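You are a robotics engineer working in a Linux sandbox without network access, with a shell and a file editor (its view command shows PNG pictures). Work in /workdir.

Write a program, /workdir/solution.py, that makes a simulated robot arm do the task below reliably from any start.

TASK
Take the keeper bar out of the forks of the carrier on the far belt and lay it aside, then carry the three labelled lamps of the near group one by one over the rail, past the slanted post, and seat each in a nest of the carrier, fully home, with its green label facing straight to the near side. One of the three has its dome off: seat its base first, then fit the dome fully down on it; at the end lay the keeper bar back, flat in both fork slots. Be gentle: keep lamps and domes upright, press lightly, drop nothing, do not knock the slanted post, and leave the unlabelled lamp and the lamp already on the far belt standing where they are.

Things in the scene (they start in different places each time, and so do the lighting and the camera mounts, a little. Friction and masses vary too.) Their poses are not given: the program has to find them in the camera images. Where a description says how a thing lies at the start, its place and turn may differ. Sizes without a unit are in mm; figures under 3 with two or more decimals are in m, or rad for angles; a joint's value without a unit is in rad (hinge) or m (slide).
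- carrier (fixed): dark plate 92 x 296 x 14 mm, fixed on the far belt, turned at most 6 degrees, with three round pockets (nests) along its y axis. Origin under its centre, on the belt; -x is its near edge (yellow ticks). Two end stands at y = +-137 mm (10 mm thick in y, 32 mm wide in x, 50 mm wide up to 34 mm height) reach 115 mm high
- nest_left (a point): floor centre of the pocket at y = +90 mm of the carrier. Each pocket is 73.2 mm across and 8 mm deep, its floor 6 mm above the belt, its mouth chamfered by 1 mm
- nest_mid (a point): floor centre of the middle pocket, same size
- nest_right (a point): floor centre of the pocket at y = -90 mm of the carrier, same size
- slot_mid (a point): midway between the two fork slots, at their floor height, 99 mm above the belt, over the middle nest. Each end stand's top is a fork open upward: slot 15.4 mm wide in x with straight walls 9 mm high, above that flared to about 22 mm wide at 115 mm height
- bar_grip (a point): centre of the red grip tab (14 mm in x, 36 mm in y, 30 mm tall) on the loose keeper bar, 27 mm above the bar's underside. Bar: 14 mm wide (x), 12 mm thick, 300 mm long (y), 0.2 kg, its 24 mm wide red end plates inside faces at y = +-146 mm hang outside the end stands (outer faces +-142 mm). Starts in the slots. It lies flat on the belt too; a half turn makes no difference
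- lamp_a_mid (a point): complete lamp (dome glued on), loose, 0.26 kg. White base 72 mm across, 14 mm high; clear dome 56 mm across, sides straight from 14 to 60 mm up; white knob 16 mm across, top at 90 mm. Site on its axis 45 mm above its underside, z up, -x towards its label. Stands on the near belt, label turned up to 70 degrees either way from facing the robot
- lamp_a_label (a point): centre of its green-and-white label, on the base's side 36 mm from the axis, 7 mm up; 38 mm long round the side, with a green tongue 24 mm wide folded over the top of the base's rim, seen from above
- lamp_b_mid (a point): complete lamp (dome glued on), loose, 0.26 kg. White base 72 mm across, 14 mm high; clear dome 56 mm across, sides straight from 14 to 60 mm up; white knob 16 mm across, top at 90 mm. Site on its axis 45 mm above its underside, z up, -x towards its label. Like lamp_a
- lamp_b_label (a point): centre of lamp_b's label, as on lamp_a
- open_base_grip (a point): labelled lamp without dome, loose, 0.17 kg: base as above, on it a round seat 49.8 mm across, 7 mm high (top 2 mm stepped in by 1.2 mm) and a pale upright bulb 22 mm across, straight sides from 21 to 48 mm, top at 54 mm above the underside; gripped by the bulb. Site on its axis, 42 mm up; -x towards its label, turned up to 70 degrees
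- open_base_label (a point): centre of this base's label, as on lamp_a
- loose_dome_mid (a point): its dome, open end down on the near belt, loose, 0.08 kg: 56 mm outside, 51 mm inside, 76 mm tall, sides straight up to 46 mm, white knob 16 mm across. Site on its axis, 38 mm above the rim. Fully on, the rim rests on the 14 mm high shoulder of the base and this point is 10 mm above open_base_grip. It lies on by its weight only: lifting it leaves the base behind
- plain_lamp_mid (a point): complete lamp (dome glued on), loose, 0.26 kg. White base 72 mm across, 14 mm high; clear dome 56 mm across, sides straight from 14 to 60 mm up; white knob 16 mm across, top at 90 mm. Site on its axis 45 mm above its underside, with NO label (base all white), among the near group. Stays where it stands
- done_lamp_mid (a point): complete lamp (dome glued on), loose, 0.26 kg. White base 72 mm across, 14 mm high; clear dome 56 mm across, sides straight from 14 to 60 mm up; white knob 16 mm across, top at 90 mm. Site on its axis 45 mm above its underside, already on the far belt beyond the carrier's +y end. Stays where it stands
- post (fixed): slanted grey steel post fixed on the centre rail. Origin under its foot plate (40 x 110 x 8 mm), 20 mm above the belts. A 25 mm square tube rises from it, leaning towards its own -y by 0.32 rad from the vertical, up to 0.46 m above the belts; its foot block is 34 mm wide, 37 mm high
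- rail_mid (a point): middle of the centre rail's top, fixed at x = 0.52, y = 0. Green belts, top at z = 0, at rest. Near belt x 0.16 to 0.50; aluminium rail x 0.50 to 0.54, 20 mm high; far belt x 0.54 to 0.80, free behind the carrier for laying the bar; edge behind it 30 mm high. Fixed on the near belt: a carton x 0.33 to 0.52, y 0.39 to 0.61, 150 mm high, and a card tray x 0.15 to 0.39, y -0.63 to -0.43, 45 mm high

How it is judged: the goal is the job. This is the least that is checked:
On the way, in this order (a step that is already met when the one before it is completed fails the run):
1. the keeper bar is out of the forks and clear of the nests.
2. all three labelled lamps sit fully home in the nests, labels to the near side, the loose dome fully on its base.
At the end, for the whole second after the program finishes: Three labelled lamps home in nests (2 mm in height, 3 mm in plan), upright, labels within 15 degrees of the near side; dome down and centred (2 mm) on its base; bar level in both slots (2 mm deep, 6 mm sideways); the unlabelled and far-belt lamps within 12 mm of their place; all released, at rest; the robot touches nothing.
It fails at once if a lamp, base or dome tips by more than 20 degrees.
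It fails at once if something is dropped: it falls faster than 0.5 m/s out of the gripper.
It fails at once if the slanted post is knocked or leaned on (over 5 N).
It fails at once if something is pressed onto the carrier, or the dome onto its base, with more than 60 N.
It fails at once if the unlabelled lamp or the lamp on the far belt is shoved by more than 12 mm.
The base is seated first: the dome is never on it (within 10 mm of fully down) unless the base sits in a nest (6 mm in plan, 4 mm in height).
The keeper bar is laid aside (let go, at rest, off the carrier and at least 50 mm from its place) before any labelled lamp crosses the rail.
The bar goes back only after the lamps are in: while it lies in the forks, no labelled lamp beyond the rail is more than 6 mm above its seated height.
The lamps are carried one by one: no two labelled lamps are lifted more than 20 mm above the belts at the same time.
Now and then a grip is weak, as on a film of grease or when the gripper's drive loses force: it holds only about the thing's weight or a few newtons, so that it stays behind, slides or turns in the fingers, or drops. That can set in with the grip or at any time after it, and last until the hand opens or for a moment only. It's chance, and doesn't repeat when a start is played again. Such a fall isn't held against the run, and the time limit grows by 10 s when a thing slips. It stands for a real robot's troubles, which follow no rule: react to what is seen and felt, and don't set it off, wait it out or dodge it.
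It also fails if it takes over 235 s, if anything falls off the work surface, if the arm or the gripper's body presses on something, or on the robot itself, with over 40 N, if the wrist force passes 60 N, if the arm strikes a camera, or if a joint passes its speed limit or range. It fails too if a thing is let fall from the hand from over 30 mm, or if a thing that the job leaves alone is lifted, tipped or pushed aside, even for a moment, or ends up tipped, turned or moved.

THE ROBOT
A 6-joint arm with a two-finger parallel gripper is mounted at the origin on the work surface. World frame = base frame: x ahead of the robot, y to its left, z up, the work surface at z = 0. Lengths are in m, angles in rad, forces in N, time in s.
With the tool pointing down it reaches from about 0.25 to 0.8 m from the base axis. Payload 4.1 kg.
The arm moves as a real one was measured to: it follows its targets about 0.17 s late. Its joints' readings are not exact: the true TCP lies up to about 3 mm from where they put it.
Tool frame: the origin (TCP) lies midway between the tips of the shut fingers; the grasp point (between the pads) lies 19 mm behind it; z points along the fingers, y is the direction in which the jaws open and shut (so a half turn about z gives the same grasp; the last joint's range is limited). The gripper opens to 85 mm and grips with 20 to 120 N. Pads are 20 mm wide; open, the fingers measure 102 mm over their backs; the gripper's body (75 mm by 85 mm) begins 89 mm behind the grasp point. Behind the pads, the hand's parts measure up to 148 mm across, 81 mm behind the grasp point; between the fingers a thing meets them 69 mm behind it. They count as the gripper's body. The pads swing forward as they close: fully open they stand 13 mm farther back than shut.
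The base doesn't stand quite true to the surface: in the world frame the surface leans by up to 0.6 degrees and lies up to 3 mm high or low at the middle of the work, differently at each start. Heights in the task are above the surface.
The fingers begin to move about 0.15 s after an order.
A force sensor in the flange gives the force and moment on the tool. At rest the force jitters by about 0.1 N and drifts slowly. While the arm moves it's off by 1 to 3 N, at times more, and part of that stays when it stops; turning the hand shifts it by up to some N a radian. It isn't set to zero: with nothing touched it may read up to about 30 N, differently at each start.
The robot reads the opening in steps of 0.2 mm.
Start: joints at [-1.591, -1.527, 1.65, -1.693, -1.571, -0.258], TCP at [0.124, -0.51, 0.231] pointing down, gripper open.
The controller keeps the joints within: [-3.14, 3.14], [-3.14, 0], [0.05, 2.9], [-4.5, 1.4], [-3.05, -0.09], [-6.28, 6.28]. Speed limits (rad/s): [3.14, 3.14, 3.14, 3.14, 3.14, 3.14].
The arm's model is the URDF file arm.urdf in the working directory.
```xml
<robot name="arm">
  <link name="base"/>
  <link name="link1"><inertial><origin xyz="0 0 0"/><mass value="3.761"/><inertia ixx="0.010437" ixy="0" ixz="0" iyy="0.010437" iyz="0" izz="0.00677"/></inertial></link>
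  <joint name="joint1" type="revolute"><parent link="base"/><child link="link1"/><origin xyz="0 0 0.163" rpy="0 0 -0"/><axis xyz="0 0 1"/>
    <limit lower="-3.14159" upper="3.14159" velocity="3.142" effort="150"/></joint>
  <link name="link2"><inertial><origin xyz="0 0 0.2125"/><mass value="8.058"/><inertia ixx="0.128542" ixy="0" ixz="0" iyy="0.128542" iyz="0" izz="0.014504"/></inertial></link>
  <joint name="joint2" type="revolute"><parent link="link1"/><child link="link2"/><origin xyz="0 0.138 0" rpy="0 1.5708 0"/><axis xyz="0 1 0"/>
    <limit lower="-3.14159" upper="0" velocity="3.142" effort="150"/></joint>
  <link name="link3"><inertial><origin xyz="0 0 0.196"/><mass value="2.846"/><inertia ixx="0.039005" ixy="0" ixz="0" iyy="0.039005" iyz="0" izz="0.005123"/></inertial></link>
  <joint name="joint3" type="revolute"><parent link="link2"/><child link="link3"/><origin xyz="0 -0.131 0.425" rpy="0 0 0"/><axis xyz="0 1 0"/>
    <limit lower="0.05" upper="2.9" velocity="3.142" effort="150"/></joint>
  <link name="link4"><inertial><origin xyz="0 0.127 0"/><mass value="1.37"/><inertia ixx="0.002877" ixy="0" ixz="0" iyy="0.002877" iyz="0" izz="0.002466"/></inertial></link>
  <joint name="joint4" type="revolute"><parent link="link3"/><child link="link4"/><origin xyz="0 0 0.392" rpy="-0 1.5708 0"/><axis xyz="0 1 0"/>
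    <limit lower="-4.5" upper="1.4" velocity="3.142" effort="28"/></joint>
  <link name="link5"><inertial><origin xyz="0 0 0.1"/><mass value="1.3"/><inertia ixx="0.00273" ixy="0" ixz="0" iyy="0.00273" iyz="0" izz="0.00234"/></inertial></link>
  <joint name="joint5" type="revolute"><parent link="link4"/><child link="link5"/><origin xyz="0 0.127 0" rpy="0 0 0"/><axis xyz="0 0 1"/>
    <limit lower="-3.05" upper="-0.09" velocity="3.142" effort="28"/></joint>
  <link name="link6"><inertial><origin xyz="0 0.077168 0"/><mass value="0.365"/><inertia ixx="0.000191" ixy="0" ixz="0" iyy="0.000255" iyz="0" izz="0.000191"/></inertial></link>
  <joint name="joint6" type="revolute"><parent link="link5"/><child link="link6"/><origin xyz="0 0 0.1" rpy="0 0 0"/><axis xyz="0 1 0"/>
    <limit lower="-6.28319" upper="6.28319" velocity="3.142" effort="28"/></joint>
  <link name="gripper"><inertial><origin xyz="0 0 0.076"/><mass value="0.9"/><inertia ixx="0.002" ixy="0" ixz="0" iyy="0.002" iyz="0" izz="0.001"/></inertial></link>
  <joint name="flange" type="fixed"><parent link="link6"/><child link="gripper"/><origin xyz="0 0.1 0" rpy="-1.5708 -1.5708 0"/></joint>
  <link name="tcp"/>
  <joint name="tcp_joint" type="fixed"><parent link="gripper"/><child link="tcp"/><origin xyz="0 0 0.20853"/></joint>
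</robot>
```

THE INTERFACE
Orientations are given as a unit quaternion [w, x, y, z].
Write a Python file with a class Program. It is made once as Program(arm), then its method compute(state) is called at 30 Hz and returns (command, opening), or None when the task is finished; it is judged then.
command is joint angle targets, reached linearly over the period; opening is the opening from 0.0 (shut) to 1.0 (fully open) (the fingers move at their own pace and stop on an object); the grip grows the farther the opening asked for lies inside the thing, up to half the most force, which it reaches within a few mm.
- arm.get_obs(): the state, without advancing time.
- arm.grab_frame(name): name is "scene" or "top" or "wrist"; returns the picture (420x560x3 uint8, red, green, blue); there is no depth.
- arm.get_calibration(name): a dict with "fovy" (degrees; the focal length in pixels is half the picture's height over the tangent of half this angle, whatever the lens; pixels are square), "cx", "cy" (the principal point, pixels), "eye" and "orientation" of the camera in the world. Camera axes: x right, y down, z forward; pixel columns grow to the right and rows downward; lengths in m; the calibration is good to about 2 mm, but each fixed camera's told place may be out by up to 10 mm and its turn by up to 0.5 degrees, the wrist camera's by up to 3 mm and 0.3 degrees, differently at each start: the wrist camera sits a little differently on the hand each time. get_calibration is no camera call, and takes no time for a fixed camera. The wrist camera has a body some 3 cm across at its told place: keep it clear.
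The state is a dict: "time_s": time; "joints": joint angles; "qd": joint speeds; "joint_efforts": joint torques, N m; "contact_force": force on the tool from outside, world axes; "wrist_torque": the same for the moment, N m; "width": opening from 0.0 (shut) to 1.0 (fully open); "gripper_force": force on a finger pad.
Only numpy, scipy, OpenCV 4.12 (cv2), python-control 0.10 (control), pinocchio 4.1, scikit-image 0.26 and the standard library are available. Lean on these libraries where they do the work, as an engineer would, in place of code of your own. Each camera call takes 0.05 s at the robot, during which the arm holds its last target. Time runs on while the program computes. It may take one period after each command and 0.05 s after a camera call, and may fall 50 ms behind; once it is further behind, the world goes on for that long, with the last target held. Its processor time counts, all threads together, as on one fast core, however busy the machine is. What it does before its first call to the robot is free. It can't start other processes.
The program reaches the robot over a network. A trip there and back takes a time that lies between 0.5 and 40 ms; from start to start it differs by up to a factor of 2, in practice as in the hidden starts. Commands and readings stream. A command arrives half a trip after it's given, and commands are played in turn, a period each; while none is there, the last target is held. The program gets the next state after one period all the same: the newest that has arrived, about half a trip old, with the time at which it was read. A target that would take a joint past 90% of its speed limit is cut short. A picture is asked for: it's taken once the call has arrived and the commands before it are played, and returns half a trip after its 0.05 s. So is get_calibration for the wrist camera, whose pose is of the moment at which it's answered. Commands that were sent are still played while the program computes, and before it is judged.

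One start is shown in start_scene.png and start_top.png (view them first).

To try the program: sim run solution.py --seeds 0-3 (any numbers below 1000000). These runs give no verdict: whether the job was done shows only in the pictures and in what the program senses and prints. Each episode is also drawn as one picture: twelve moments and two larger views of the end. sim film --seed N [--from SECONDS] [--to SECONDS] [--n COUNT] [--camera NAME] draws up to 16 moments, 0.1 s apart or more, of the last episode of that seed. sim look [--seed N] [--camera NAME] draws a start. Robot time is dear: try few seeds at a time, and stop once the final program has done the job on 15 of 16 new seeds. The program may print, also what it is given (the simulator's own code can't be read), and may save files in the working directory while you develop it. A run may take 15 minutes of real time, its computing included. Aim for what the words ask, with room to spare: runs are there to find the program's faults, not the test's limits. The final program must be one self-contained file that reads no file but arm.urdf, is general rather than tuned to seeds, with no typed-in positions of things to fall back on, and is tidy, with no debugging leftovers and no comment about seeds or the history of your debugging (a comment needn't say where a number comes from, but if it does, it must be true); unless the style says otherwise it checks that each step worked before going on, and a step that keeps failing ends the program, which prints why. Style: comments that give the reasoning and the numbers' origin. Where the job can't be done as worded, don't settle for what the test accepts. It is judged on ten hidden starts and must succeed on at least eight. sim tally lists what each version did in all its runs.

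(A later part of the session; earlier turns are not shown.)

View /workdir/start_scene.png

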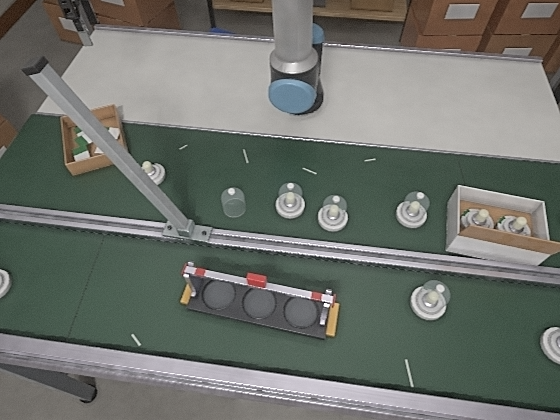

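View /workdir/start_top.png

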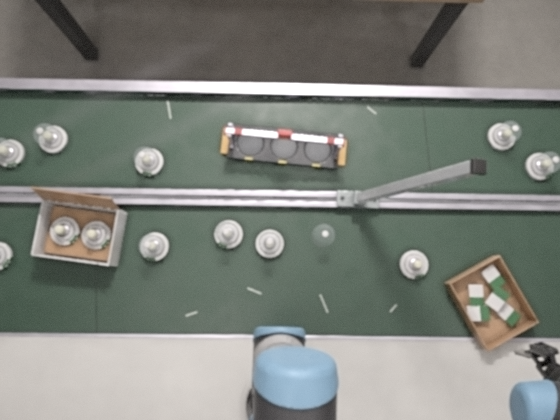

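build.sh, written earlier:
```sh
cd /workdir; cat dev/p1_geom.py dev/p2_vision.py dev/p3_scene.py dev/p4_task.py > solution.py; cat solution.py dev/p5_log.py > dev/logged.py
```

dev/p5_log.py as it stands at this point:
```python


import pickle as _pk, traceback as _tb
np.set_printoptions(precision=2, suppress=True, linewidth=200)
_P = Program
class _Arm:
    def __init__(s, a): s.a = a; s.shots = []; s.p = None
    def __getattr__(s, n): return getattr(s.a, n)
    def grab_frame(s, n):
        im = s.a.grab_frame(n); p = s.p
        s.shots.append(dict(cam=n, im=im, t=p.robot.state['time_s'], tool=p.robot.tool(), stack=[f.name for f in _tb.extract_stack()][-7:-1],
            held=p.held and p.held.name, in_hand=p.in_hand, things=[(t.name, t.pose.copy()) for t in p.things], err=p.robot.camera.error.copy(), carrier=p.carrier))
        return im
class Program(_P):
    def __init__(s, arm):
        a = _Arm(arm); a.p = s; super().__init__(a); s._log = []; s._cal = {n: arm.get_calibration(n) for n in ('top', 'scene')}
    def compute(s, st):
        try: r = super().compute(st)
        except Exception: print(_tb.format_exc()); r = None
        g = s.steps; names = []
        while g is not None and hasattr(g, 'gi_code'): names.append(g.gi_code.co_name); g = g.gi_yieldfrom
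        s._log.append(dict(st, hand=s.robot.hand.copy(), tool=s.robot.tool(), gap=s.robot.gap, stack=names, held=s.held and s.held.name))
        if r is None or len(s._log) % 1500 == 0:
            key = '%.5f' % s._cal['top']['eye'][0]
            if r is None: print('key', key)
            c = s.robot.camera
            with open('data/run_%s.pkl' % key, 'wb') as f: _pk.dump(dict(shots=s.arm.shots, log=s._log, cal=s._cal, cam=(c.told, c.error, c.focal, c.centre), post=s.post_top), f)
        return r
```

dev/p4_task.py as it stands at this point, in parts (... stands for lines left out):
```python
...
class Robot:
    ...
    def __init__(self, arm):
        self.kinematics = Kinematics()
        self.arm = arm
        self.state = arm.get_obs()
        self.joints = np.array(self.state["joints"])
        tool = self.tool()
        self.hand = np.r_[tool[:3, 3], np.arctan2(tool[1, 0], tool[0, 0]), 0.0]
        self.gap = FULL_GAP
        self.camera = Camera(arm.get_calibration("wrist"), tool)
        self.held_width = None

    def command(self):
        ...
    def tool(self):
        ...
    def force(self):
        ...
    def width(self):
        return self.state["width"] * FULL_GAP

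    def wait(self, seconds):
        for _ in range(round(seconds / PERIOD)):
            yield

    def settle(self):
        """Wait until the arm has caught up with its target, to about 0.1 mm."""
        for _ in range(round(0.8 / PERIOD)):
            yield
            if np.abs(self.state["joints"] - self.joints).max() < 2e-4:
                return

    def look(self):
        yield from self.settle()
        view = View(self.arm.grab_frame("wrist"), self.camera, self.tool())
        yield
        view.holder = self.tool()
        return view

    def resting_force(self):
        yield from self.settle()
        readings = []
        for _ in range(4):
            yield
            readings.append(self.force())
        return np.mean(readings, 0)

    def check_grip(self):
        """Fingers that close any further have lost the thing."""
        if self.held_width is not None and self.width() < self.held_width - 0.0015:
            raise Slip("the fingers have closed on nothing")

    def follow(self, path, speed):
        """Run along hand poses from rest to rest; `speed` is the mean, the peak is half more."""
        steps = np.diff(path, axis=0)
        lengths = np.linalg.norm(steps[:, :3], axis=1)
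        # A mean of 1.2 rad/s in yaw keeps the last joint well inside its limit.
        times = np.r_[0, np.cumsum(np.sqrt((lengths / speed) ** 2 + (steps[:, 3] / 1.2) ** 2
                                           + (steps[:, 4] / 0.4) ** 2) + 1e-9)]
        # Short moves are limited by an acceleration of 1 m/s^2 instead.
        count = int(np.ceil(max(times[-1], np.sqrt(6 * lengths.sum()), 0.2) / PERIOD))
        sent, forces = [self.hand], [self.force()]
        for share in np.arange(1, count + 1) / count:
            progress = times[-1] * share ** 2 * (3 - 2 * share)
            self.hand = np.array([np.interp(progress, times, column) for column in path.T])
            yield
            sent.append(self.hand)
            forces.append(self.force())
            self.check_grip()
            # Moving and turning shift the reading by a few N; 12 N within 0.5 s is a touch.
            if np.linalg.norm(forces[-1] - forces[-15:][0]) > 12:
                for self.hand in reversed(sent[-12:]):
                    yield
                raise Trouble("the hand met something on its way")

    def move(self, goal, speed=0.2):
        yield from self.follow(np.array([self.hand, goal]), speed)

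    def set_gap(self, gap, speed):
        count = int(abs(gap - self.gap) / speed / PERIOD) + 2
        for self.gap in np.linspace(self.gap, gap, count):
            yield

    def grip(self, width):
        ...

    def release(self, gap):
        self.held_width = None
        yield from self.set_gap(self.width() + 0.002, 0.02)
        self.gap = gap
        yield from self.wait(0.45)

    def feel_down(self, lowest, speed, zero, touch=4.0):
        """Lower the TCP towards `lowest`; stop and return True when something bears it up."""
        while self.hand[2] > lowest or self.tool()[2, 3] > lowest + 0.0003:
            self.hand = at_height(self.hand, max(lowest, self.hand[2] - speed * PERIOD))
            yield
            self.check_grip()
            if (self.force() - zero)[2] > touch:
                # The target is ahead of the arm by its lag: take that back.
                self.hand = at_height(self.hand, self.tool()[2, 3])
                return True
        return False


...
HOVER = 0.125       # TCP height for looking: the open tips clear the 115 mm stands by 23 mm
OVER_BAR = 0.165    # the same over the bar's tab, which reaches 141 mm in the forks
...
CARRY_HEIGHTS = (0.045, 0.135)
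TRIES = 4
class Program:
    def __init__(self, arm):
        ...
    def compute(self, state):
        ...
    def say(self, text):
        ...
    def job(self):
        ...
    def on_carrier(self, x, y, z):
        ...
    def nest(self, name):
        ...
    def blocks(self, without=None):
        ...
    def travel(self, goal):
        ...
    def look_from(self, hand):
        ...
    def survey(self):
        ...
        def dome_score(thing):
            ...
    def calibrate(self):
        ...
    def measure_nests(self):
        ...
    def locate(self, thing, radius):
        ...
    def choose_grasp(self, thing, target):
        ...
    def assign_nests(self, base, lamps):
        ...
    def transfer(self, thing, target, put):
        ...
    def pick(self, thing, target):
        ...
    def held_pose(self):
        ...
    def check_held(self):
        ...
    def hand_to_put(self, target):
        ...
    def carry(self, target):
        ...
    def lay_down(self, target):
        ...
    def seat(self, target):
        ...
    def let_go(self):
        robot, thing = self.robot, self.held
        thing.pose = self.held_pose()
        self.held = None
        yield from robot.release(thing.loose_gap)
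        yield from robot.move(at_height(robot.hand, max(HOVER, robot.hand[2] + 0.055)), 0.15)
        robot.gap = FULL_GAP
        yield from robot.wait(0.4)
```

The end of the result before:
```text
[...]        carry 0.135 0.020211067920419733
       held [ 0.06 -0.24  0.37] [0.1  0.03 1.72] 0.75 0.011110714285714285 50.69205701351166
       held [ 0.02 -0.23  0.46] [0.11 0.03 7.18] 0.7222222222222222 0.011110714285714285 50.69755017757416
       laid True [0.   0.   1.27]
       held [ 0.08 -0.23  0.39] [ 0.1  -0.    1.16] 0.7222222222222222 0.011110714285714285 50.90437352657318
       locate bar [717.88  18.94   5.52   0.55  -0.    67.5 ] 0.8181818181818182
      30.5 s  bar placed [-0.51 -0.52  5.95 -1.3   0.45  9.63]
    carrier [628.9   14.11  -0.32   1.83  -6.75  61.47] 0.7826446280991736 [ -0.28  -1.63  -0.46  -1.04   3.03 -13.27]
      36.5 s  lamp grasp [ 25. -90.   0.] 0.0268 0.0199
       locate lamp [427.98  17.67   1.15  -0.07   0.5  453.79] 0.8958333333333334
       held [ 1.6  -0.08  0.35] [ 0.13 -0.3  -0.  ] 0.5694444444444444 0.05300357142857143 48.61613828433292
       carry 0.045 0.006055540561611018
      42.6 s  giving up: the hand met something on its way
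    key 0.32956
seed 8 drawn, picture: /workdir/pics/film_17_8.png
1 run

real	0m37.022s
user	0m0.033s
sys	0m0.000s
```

```bash
cd /workdir; sim film --seed 8 --from 40 --to 43 --n 12; cat > dev/plot.py <<'E'
import pickle,sys,numpy as np,matplotlib;matplotlib.use('Agg');import matplotlib.pyplot as P
D=pickle.load(open('data/run_%s.pkl'%sys.argv[1],'rb'));W=[float(x) for x in sys.argv[2:]];n=len(W)//2
f,A=P.subplots(5,n,figsize=(18,12),sharex='col',squeeze=False)
for j in range(n):
    L=[l for l in D['log'] if W[2*j]<l['time_s']<W[2*j+1]];a=A[:,j]
    g=lambda k:np.array([l[k] for l in L]);t=g('time_s')
    a[0].plot(t,g('contact_force')-g('contact_force')[0]);a[0].set_title('F')
    a[1].plot(t,g('wrist_torque')-g('wrist_torque')[0]);a[1].set_title('M')
    a[2].plot(t,g('hand')[:,2]*1e3,t,g('tool')[:,2,3]*1e3);a[2].set_title('z')
    a[3].plot(t,(g('tool')[:,:2,3]-g('tool')[0,:2,3])*1e3);a[3].set_title('xy')
    a[4].plot(t,g('gap')*1e3,t,g('width')*85,t,g('gripper_force'))
    for x in a:x.grid()
P.tight_layout();P.savefig('pics/p.png',dpi=90)
E
cat > dev/shots.py <<'E'
import pickle,sys,numpy as np,cv2
D=pickle.load(open('data/run_%s.pkl'%sys.argv[1],'rb'));a,b=map(float,sys.argv[2:4])
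ims=[cv2.putText(s['im'].copy(),'%.1f %s'%(s['t'],' '.join(s['stack'][-3:-1])),(5,20),0,.6,(255,255,0),2) for s in D['shots'] if a<s['t']<b][:16]
n=4 if len(ims)>9 else 3
while len(ims)%n: ims.append(ims[0]*0)
cv2.imwrite('pics/s.png',np.vstack([np.hstack(ims[i:i+n]) for i in range(0,len(ims),n)])[...,::-1])
E
python3 dev/plot.py 0.32956 17 31 37 44; python3 dev/shots.py 0.32956 16 44
```

View /workdir/pics/p.png

View /workdir/pics/s.png

```text
picture: /workdir/pics/part_0_8.png
```

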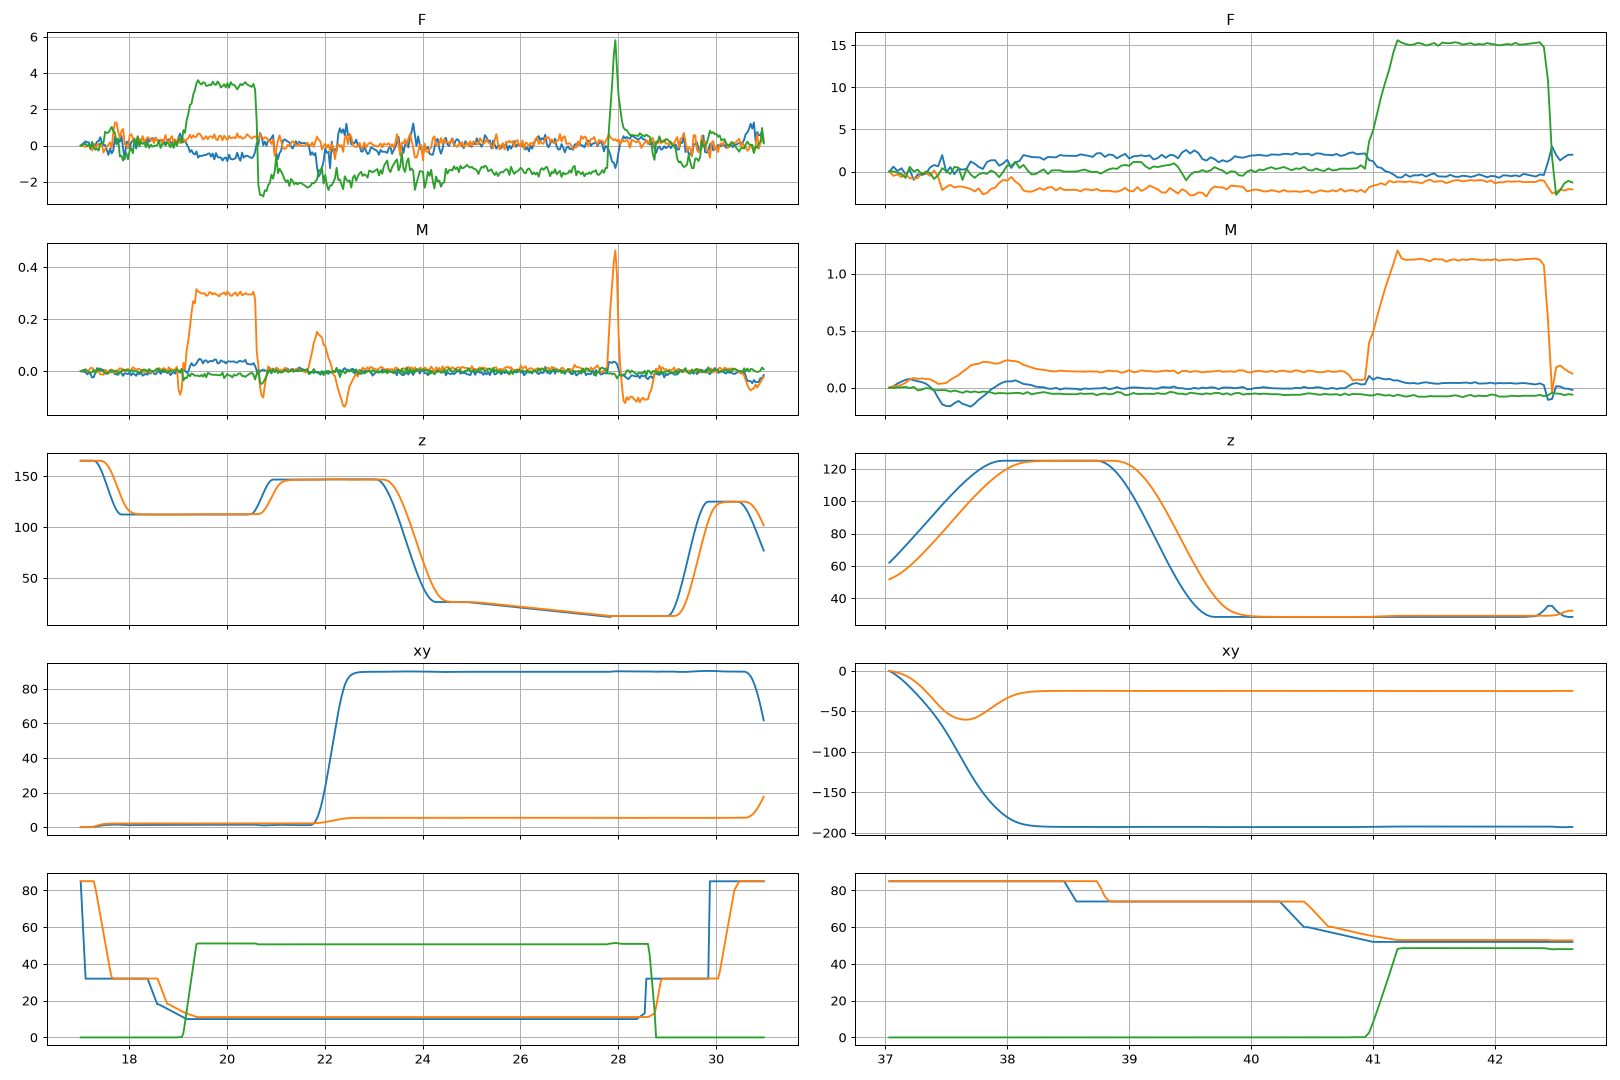

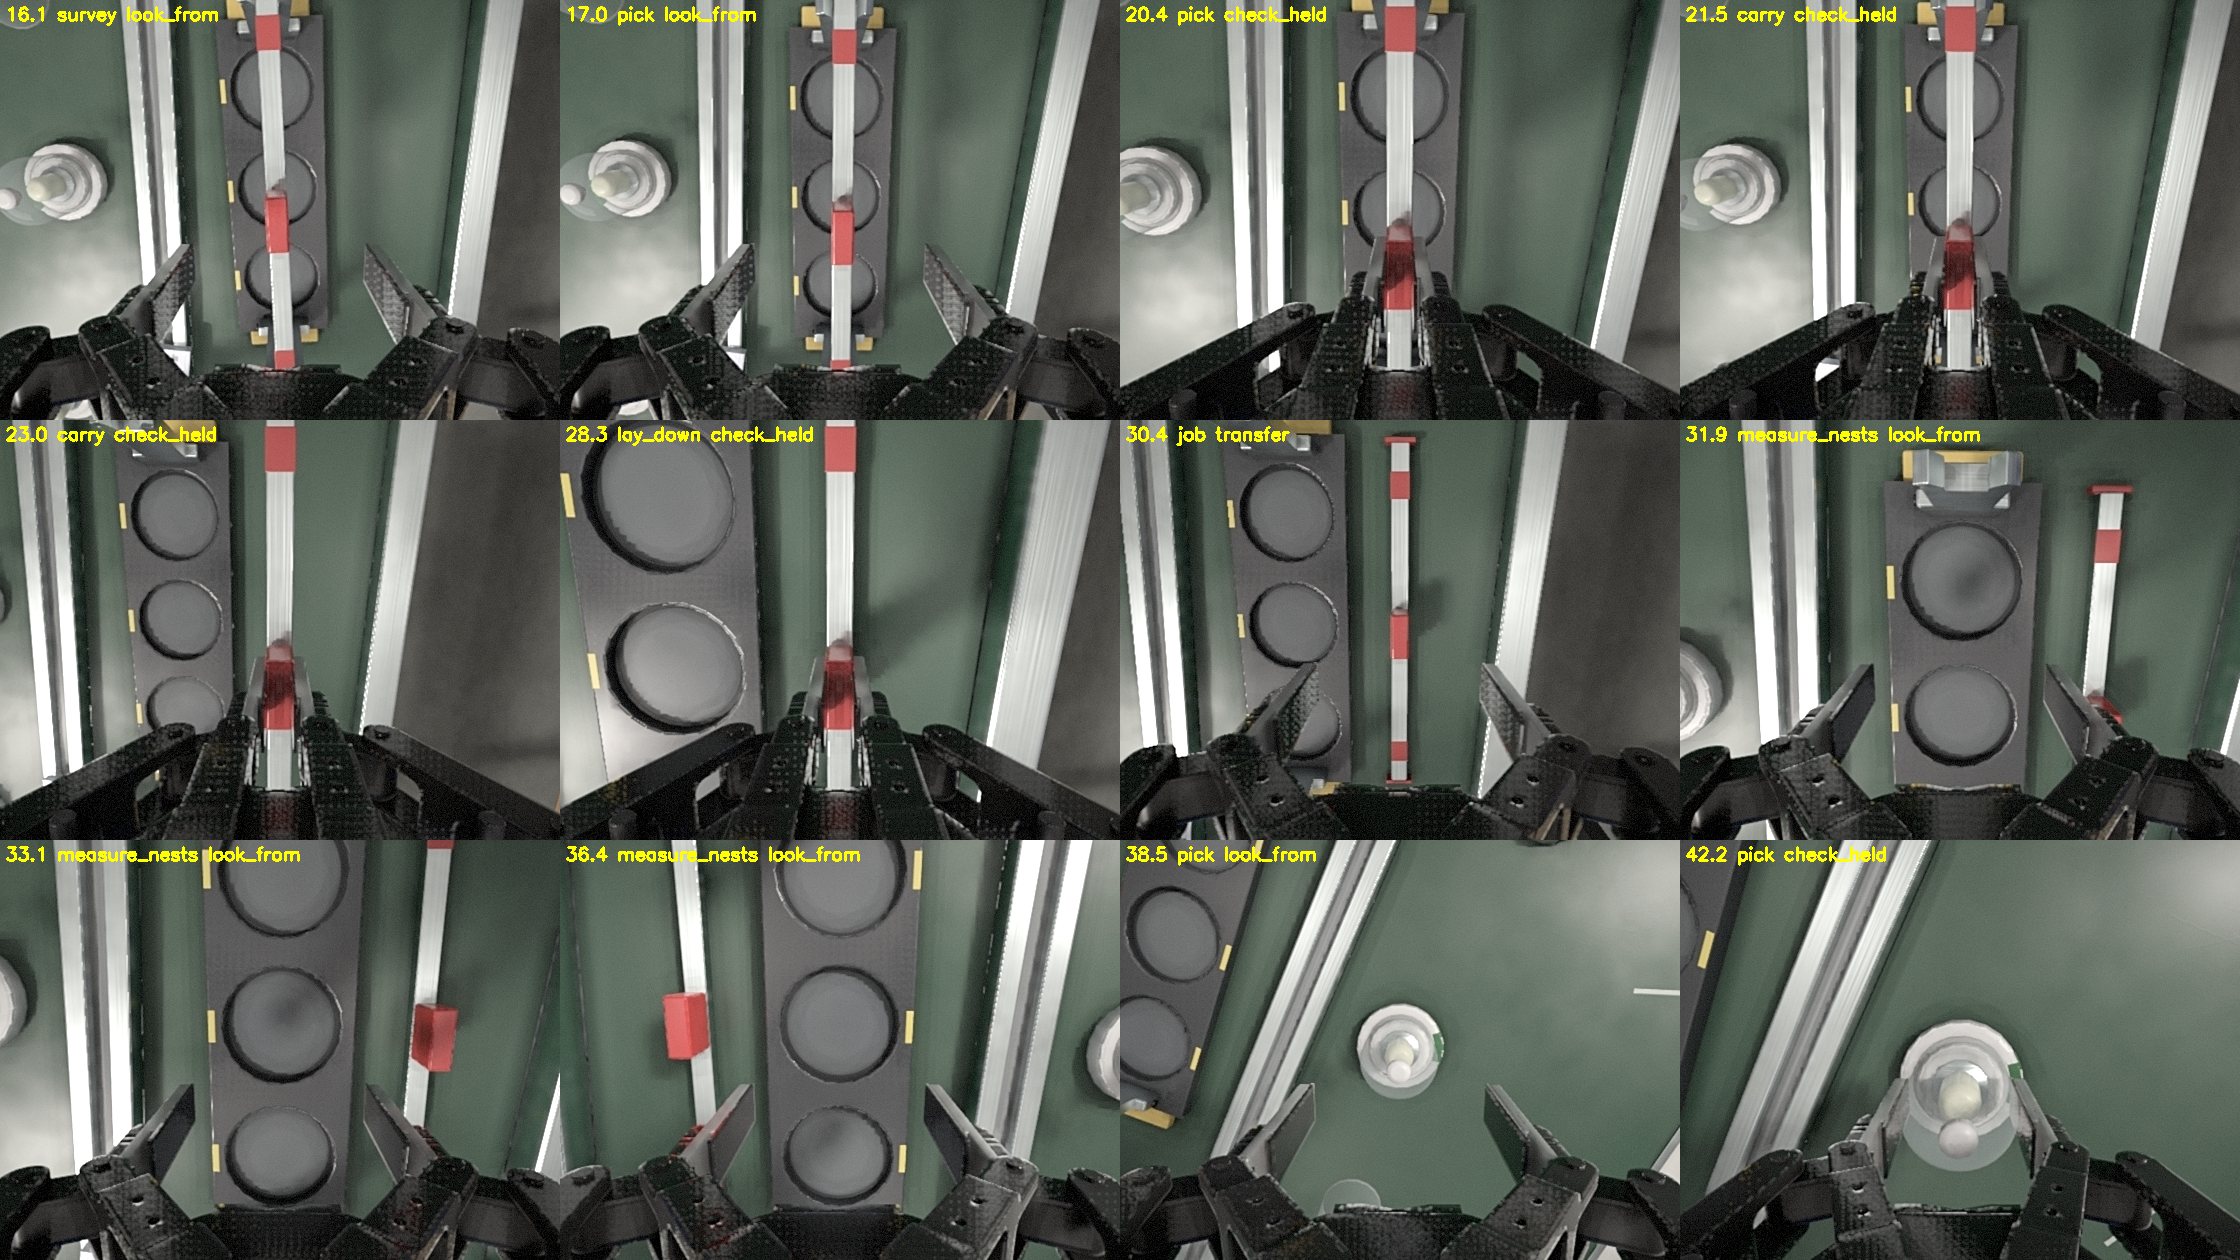

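```bash
cd /workdir; python3 - <<'E'
s=open('dev/p4_task.py').read()
a=s.index("    def settle(self):");b=s.index("    def look(self):")
s=s[:a]+'''    def settle(self):
        """Wait until the arm, which lags its target, has come to rest to about 0.1 mm."""
        yield from self.wait(0.2)
        for _ in range(round(0.6 / PERIOD)):
            before = self.state
            yield from self.wait(2 * PERIOD)
            if np.abs(self.state["joints"] - before["joints"]).max() < 2e-4:
                return

'''+s[b:]
a=s.index("    def check_grip(self):");b=s.index("    def follow(")
s=s[:a]+'''    def check_grip(self):
        if self.holding and self.state["gripper_force"] < 10:
            raise Slip("the grip has lost its force")

'''+s[b:]
a=s.index("    def set_gap(");b=s.index("    def feel_down(")
s=s[:a]+'''    def squeeze(self, gap):
        """Work the fingers slowly. The hand makes up for the pads' swing, which would
        otherwise press the thing down with some 15 N (measured)."""
        start, retreat = self.hand, pad_retreat(self.gap)
        for self.gap in np.linspace(self.gap, gap, 10):
            self.hand = start + (retreat - pad_retreat(self.gap)) * UP
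            yield

    def grip(self, width):
        """Close gently. Asking for 3 mm less than the width gives about 35 N (measured)."""
        self.gap = width + 0.004
        yield from self.wait(0.15)
        for self.gap in np.linspace(self.gap, width, 7):
            yield
        yield from self.squeeze(width - 0.003)
        yield from self.wait(0.3)
        self.holding = True

    def release(self, width, gap):
        self.holding = False
        yield from self.squeeze(width)
        self.gap = gap
        yield from self.wait(0.4)

'''+s[b:]
s=s.replace("self.held_width = None","self.holding = False").replace("robot.release(thing.loose_gap)","robot.release(thing.kind.width, thing.loose_gap)")
open('dev/p4_task.py','w').write(s)
E
sh dev/build.sh; time sim run dev/logged.py --seeds 8-10
```

```text
seed 8: ran (112.67 s, 1.32 s of it while the program computed)
  peaks (forces smoothed over 0.04 s; joint_speed as a share of its limit): {'wrist_N': 7.89, 'joint_speed': 0.55}
  printed:
    carrier [628.51  14.28  -0.48   3.52   0.61  56.73] 0.7630208333333334 [ 0.75 -1.52 -0.48 -0.28 -0.36 -9.1 ]
       locate lamp [ 310.72  327.27    4.8     0.53   -0.55 -418.88] 0.625
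       locate lamp [428.13  17.77   0.89  -0.29   0.1  436.33] 0.8333333333333334
       locate lamp [ 410.29 -207.98    1.96   -0.19    0.16 -418.88] 0.8472222222222222
       locate lamp [  343.66  -297.99     0.22    -0.21     0.27 -3141.59] 0.9027777777777778
       locate dome [402.3  181.98  -3.1    0.46   0.67  -0.  ] 0.7383177570093458
    [np.float32(1.0), np.float32(1.0), np.float32(1.0), np.float32(0.0)] [np.float32(0.992427), np.float32(0.99796754), np.float32(0.07036248), np.float32(0.9033676)]
      16.5 s  bar grasp [   3.25 -270.      0.  ] 0.0270 0.0400
       locate bar [629.83  16.2  100.45   3.67   0.63  53.87] 0.8571428571428571
       held [ 0.13 -0.22  0.15] [ 0.03 -0.01  0.05] 0.6666666666666666 0.011839285714285714 38.47890079021454
       carry 0.135 0.020380508190579773
       held [ 0.14 -0.1   0.13] [0.02 0.03 2.46] 0.6388888888888888 0.011839285714285714 38.214656710624695
       held [ 0.14 -0.18  0.1 ] [0.04 0.01 1.71] 0.6944444444444444 0.011839285714285714 38.21727454662323
       laid True [0.   0.   1.08]
       held [ 0.16 -0.39  0.18] [ 0.05 -0.05 -0.93] 0.6944444444444444 0.011839285714285714 38.398743867874146
       locate bar [718.01  18.84   4.85   2.33   0.39  60.39] 0.7424242424242424
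      30.1 s  bar placed [-0.35 -0.54  5.37 -1.19 -0.22  3.66]
    carrier [628.91  14.1   -0.37   1.69  -5.5   60.89] 0.7872516556291391 [ -0.04  -1.64  -0.47  -1.13   2.39 -13.08]
      36.2 s  lamp grasp [ 25. -90.   0.] 0.0268 0.0199
       locate lamp [427.95  17.59   1.37  -0.27   0.4  453.79] 0.8819444444444444
       held [0.66 0.4  1.43] [-0.11 -0.44 -0.  ] 0.6666666666666666 0.05355000000000001 34.42746158223599
       carry 0.045 0.006053507493403205
       held [ 2.48  0.3  -1.65] [ 0.47  0.13 -0.  ] 0.7083333333333334 0.05355000000000001 34.285617037676275
       held [0.44 0.1  2.02] [-0.19 -0.09 -0.  ] 0.4722222222222222 0.05355000000000001 34.271653359755874
       held [1.21 0.24 0.74] [ 0.01 -0.2   0.  ] 0.5138888888888888 0.05355000000000001 34.27138506900519
       seated True [0.   0.   1.47] [-0.32  0.78  4.84]
       held [0.71 0.13 1.91] [-0.18 -0.11 -0.  ] 0.4722222222222222 0.05355000000000001 34.472458683885634
       locate lamp [633.71 -76.65   7.18   1.13   0.46  69.81] 0.7361111111111112
      51.4 s  lamp placed [-0.65 -0.9   1.67 -0.56  5.97  8.93]
      51.4 s  open base grasp [ -24. -120.    6.] 0.0224 0.0273
       locate open base [ 409.7  -207.76    2.37   -0.18    0.02 -401.43] 0.8055555555555556
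       held [0.83 0.37 0.88] [ 0.01 -0.37 -0.  ] 0.5416666666666666 0.019671428571428572 27.667946247383952
       carry 0.045 0.022874406776112854
       held [0.04 0.06 2.2 ] [0.11 0.42 0.  ] 0.625 0.019489285714285716 27.381482608616352
       held [ 2.02  0.21 -0.91] [ 0.66 -0.54  0.  ] 0.5555555555555556 0.019489285714285716 27.378246188163757
       held [0.66 0.16 1.11] [ 0.08 -0.18 -0.  ] 0.5416666666666666 0.019489285714285716 27.37767188809812
       seated True [0.   0.   8.43] [ 0.1  -1.08  4.9 ]
       held [ 2.93  0.26 -1.6 ] [ 0.41 -0.46 -0.  ] 0.5833333333333334 0.019489285714285716 27.690604738891125
       locate open base [627.78  12.01   9.86   3.74  -2.48  69.81] 0.9583333333333334
      65.7 s  open base placed [-1.1  -2.08  4.23  2.05  3.02  8.93]
      65.7 s  dome grasp [  0. -90.   0.] 0.0269 0.0144
       locate dome [401.64 181.18  -1.72   1.06   2.11  -0.  ] 0.7272727272727273
       held [ 2.92 -0.24  0.36] [-0.69 -0.54 -0.  ] 0.5132743362831859 0.05336785714285714 21.03124182263855
       carry 0.075 0.0070277947346697595
       held [ 4.05 -0.46 -7.05] [ 1.33  1.99 -0.  ] 0.46017699115044247 0.05336785714285714 20.976044716662727
       held [ 2.02  0.6  -1.9 ] [1.5  0.59 0.  ] 0.34513274336283184 0.05336785714285714 20.972470983979292
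       held [ 0.99 -0.1   3.6 ] [ 0.59  0.48 -0.  ] 0.5132743362831859 0.05336785714285714 20.972078311024234
       seated False [ 0.  0. -3.] [1.59 1.16 2.86]
       held [-2.35  0.46  3.76] [2.29 2.36 0.  ] 0.4375 0.05336785714285714 22.59379909664858
       locate dome [630.7    4.14  18.52   2.01   1.21  61.01] 0.3684210526315789
      83.1 s  dome placed [ 2.92 -7.87 -1.11  0.31  6.72  0.12]
      83.1 s  lamp grasp [-24. -90.   0.] 0.0267 0.0199
       locate lamp [ 311.86  329.27    2.36    0.13   -0.15 -383.97] 0.8263888888888888
       held [ 0.62  0.36 -0.55] [ 0.37 -0.34 -0.  ] 0.6111111111111112 0.05355000000000001 33.92796426080167
       carry 0.045 0.005946822937900496
       held [ 0.81  0.32 -0.87] [ 0.34 -0.29 -0.  ] 0.5694444444444444 0.05355000000000001 33.72371489647776
       held [ 0.75  0.42 -0.75] [ 0.42 -0.34 -0.  ] 0.6666666666666666 0.05355000000000001 33.70601925998926
       held [0.24 0.58 0.03] [ 0.39 -0.36 -0.  ] 0.6527777777777778 0.05355000000000001 33.70586168020964
       seated True [0.   0.   9.91] [-0.31 -0.78  5.  ]
       held [-0.4   0.63  0.55] [ 0.17 -0.35 -0.  ] 0.5972222222222222 0.05355000000000001 34.06732435338199
       locate lamp [623.22 102.74   8.97   0.99   0.18 122.17] 0.9305555555555556
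      97.6 s  lamp placed [-0.18 -1.18  3.22 -0.71  5.69 61.29]
      97.6 s  bar grasp [  3.46 -90.     0.  ] 0.0171 0.0021
       locate bar [718.25  16.81   3.54   3.38   0.16  66.21] 0.6590909090909091
       held [ 1.1  -0.28 -5.77] [-0.21 -0.04  4.45] 0.7222222222222222 0.011839285714285714 36.36620342731476
       carry 0.135 0.020161972896139697
       held [ 1.48 -0.24 -3.69] [-0.12  0.03  6.48] 0.6666666666666666 0.011839285714285714 36.12345099449158
       held [2.32 0.04 0.69] [-0.11 -0.01  9.41] 0.6666666666666666 0.011839285714285714 36.112632751464844
       held [ 1.97 -0.09 -1.17] [-0.04 -0.03  8.19] 0.6666666666666666 0.011839285714285714 36.11154913902283
       seated True [ 0.    0.   13.66] [ 2.8  -0.19  4.14]
       held [ 1.88 -0.04 -1.47] [-0.13 -0.    2.6 ] 0.6666666666666666 0.011839285714285714 36.25064671039581
       locate bar [635.44  12.69 108.24   1.34  -0.69  51.39] 0.6326530612244898
     111.3 s  bar placed [ 7.07 -1.24  9.61 -0.35  4.82 -9.49]
     111.3 s  done
    key 0.32956
seed 9: ran (85.66 s, 1.02 s of it while the program computed)
  peaks (forces smoothed over 0.04 s; joint_speed as a share of its limit): {'wrist_N': 6.95, 'joint_speed': 0.55}
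  printed:
    carrier [626.35 -38.39  -0.99   1.71   2.27  55.85] 0.7479674796747967 [-1.27 -0.91 -0.46 -3.39 -0.11 -7.38]
       locate lamp [  431.28   149.21    -1.98    -0.71     0.49 -3141.59] 0.8888888888888888
       locate lamp [ 450.61   45.93    0.21    0.17    0.4  1326.45] 0.9027777777777778
       locate lamp [ 346.05 -324.76    2.47   -0.17    0.2   157.08] 0.9166666666666666
       locate lamp [327.76 328.37  -1.09  -0.25   0.07 715.58] 0.8888888888888888
       locate dome [ 420.81 -129.65   -2.2    -0.16    0.62   -0.  ] 0.6574074074074074
    [np.float32(0.0), np.float32(1.0), np.float32(0.99737704), np.float32(0.9983698)] [np.float32(0.81777555), np.float32(0.83128124), np.float32(-0.13206123), np.float32(0.77253854)]
      16.5 s  bar grasp [   3.2 -270.     0. ] 0.0270 0.0400
       locate bar [628.34 -34.3  100.29   1.85   2.27  55.19] 0.6875
       held [0.15 0.12 0.39] [0.06 0.05 7.99] 0.6388888888888888 0.011839285714285714 37.956708669662476
       carry 0.135 0.02090030821547765
       held [0.14 0.17 0.28] [0.06 0.01 4.19] 0.6666666666666666 0.011839285714285714 37.69769489765167
       held [0.12 0.08 0.32] [0.08 0.03 3.78] 0.6666666666666666 0.011839285714285714 37.706265449523926
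       laid True [0.   0.   1.29]
       held [0.11 0.09 0.31] [0.07 0.02 3.11] 0.6666666666666666 0.011839285714285714 37.89350867271423
       locate bar [715.95 -33.77   4.42   0.46   2.2   60.83] 0.7878787878787878
      30.1 s  bar placed [-0.26 -0.4   5.6  -1.25 -0.06  4.98]
    carrier [626.88 -38.58  -0.7    0.92  -1.07  60.78] 0.7720338983050847 [ -2.44  -1.59  -0.54  -5.89   4.02 -12.16]
      36.2 s  lamp grasp [ 76. -90. -12.] 0.0231 0.0134
       locate lamp [ 450.24   45.98    0.89    0.49    0.95 1343.9 ] 0.8680555555555556
       held [ 0.83 -0.    2.06] [ 0.14 -0.1  -0.  ] 0.8194444444444444 0.05355000000000001 33.847235441207886
       carry 0.045 0.00603378620287996
       held [ 0.92 -0.    1.79] [ 0.18 -0.05 -0.  ] 0.8194444444444444 0.05355000000000001 33.795323967933655
       held [1.12 0.18 1.61] [ 0.12  0.16 -0.  ] 0.8055555555555556 0.05355000000000001 33.72561514377594
       held [1.03 0.15 1.8 ] [ 0.14  0.07 -0.  ] 0.8472222222222222 0.05355000000000001 33.730727434158325
       seated True [0.   0.   8.54] [-0.37  0.78  4.31]
       held [1.22 0.15 2.03] [0.14 0.15 0.  ] 0.8472222222222222 0.05355000000000001 33.93478524381635
       locate lamp [ 631.74 -128.12    7.65    0.59   -0.38   34.91] 0.8888888888888888
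      50.2 s  lamp placed [ -0.6    0.3    2.42  -0.33   0.69 -25.87]
      50.2 s  open base grasp [  9. -90.   0.] 0.0269 0.0400
       locate open base [ 345.73 -324.83    3.22   -0.29    0.65  157.08] 0.9097222222222222
       held [0.34 0.08 2.45] [0.04 0.22 0.  ] 0.7083333333333334 0.019671428571428572 27.75845398195088
       carry 0.045 0.021682312160123264
       held [0.19 0.1  2.6 ] [ 0.01 -0.12 -0.  ] 0.6944444444444444 0.019489285714285716 27.49313791282475
       held [ 2.93  0.62 -2.24] [ 0.51  0.03 -0.  ] 0.5833333333333334 0.019489285714285716 27.49293627217412
       held [0.76 0.09 1.7 ] [-0.03  0.17  0.  ] 0.5833333333333334 0.019489285714285716 27.491142377257347
       seated True [0.   0.   1.36] [-0.2   0.64  4.53]
       held [0.37 0.14 2.89] [0.03 0.26 0.  ] 0.7083333333333334 0.019489285714285716 27.782102739438415
       locate open base [626.12 -38.86   5.6    0.61   0.82  52.36] 0.9166666666666666
      67.9 s  open base placed [-0.75 -0.28  0.3  -0.31  1.89 -8.42]
      67.9 s  dome grasp [  0. -90.   0.] 0.0270 0.0184
       locate dome [ 419.96 -130.65   -0.45   -0.6     1.88    0.  ] 0.6090909090909091
       held [ 0.44 -0.36  2.46] [-1.1   0.52 -0.  ] 0.5089285714285714 0.05373214285714286 42.14700684766285
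       carry 0.075 0.011273148859688123
       held [ 0.52 -0.28  2.32] [-0.64  1.02 -0.  ] 0.4732142857142857 0.05373214285714286 41.95564755820669
       held [-0.92 -0.37  4.21] [-0.92  1.01  0.  ] 0.4642857142857143 0.05373214285714286 41.95107558276504
       held [-4.32 -0.4   9.25] [ 1.01 -0.82  0.  ] 0.5625 0.05373214285714286 41.95322868763469
       seated True [ 0.    0.   -1.21] [0.15 1.69 4.62]
       held [-0.84 -0.47  3.82] [ 0.64 -0.12 -0.  ] 0.48214285714285715 0.05373214285714286 42.06893451861106
       locate dome [625.64 -33.49  17.13   1.54   2.45  60.89] 0.33035714285714285
      84.3 s  giving up: the dome is not where it was expected
    key 0.31495
seed 10: ran (58.53 s, 0.68 s of it while the program computed)
  peaks (forces smoothed over 0.04 s; joint_speed as a share of its limit): {'wrist_N': 5.06, 'joint_speed': 0.55}
  printed:
    carrier [653.91 -30.98  -1.73   6.56   0.5  -70.53] 0.7293035479632063 [ 1.54 -2.16 -0.95 -0.24  2.59 -4.82]
       locate lamp [  379.74   176.07    -0.17    -0.48     0.56 -3141.59] 0.9444444444444444
       locate lamp [ 333.3  -262.1     0.72   -0.14   -0.18  907.57] 0.8888888888888888
       locate lamp [ 399.73 -138.48    1.65    0.18    0.09 1082.1 ] 0.8611111111111112
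       locate lamp [442.25  -5.33   1.68  -0.29   0.08 244.35] 0.9166666666666666
       locate dome [318.54 308.02  -1.53  -0.05   1.26  -0.  ] 0.6759259259259259
    [np.float32(0.0), np.float32(1.0), np.float32(1.0), np.float32(1.0)] [np.float32(0.96339524), np.float32(0.8977383), np.float32(0.961126), np.float32(0.02351703)]
      16.5 s  bar grasp [  -4.04 -270.      0.  ] 0.0270 0.0281
       locate bar [655.83 -30.69  99.48   6.75   0.5  -66.45] 0.8571428571428571
       held [ 0.02 -0.24  0.34] [-0.27  0.02  1.54] 0.7073170731707317 0.011839285714285714 39.83547270298004
       carry 0.135 0.021609361669055423
       held [ 0.03 -0.17  0.27] [-0.21 -0.02 -1.14] 0.675 0.011839285714285714 39.56971049308777
       held [ 0.01 -0.47  0.51] [-0.23 -0.04  0.87] 0.7317073170731707 0.011839285714285714 39.5669549703598
       laid True [0.   0.   1.09]
       held [ 0.06 -0.31  0.26] [-0.09 -0.03 -2.89] 0.6666666666666666 0.011839285714285714 39.79608356952667
       locate bar [743.54 -37.87   3.87   5.39   0.42 -68.08] 0.7727272727272727
      30.2 s  bar placed [-0.14 -0.54  5.69 -1.18 -0.08  2.45]
    carrier [654.34 -31.21  -1.46   6.81  -1.86 -66.9 ] 0.7778688524590164 [ 0.57 -2.7  -1.01 -2.46  5.82 -7.95]
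      36.3 s  open base grasp [ 14. -90.   0.] 0.0268 0.0189
       locate open base [442.33  -5.05   1.54  -0.47   0.32 261.8 ] 0.9166666666666666
       held [0.46 0.05 2.35] [0.08 0.44 0.  ] 0.7083333333333334 0.019671428571428572 28.912779595702887
       carry 0.045 0.005724499349241689
       held [0.16 0.05 2.7 ] [ 0.16  0.21 -0.  ] 0.6805555555555556 0.019671428571428572 28.59926817007363
       held [0.79 0.12 1.45] [-0.34  0.2   0.  ] 0.6666666666666666 0.019671428571428572 28.600286934524775
       held [0.95 0.26 1.14] [-0.39  0.22  0.  ] 0.7222222222222222 0.019671428571428572 28.601015182211995
       seated True [0.   0.   1.51] [1.19 0.94 4.95]
       held [0.59 0.18 2.34] [-0.27  0.07 -0.  ] 0.7361111111111112 0.019671428571428572 28.837985107675195
       locate open base [659.7   57.98   6.24   6.69  -0.27 -87.27] 0.9305555555555556
      51.6 s  open base placed [ -0.65  -0.56   1.07  -0.12   1.59 -20.36]
      51.6 s  dome grasp [  0. -90.   0.] 0.0270 0.0176
       locate dome [318.08 307.39  -0.53  -0.8    3.04  -0.  ] 0.6923076923076923
       held [ 0.76 -0.23 -0.19] [-0.36 -0.36  0.  ] 0.5803571428571429 0.05427857142857143 2.677421166372369
       carry 0.075 0.010652641253300073
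      57.2 s  giving up: the grip has lost its force
    key 0.33930
seed 8 drawn, picture: /workdir/pics/film_20_8.png
seed 9 drawn, picture: /workdir/pics/film_20_9.png
seed 10 drawn, picture: /workdir/pics/film_20_10.png
3 run

real	1m47.057s
user	0m0.030s
sys	0m0.000s
```

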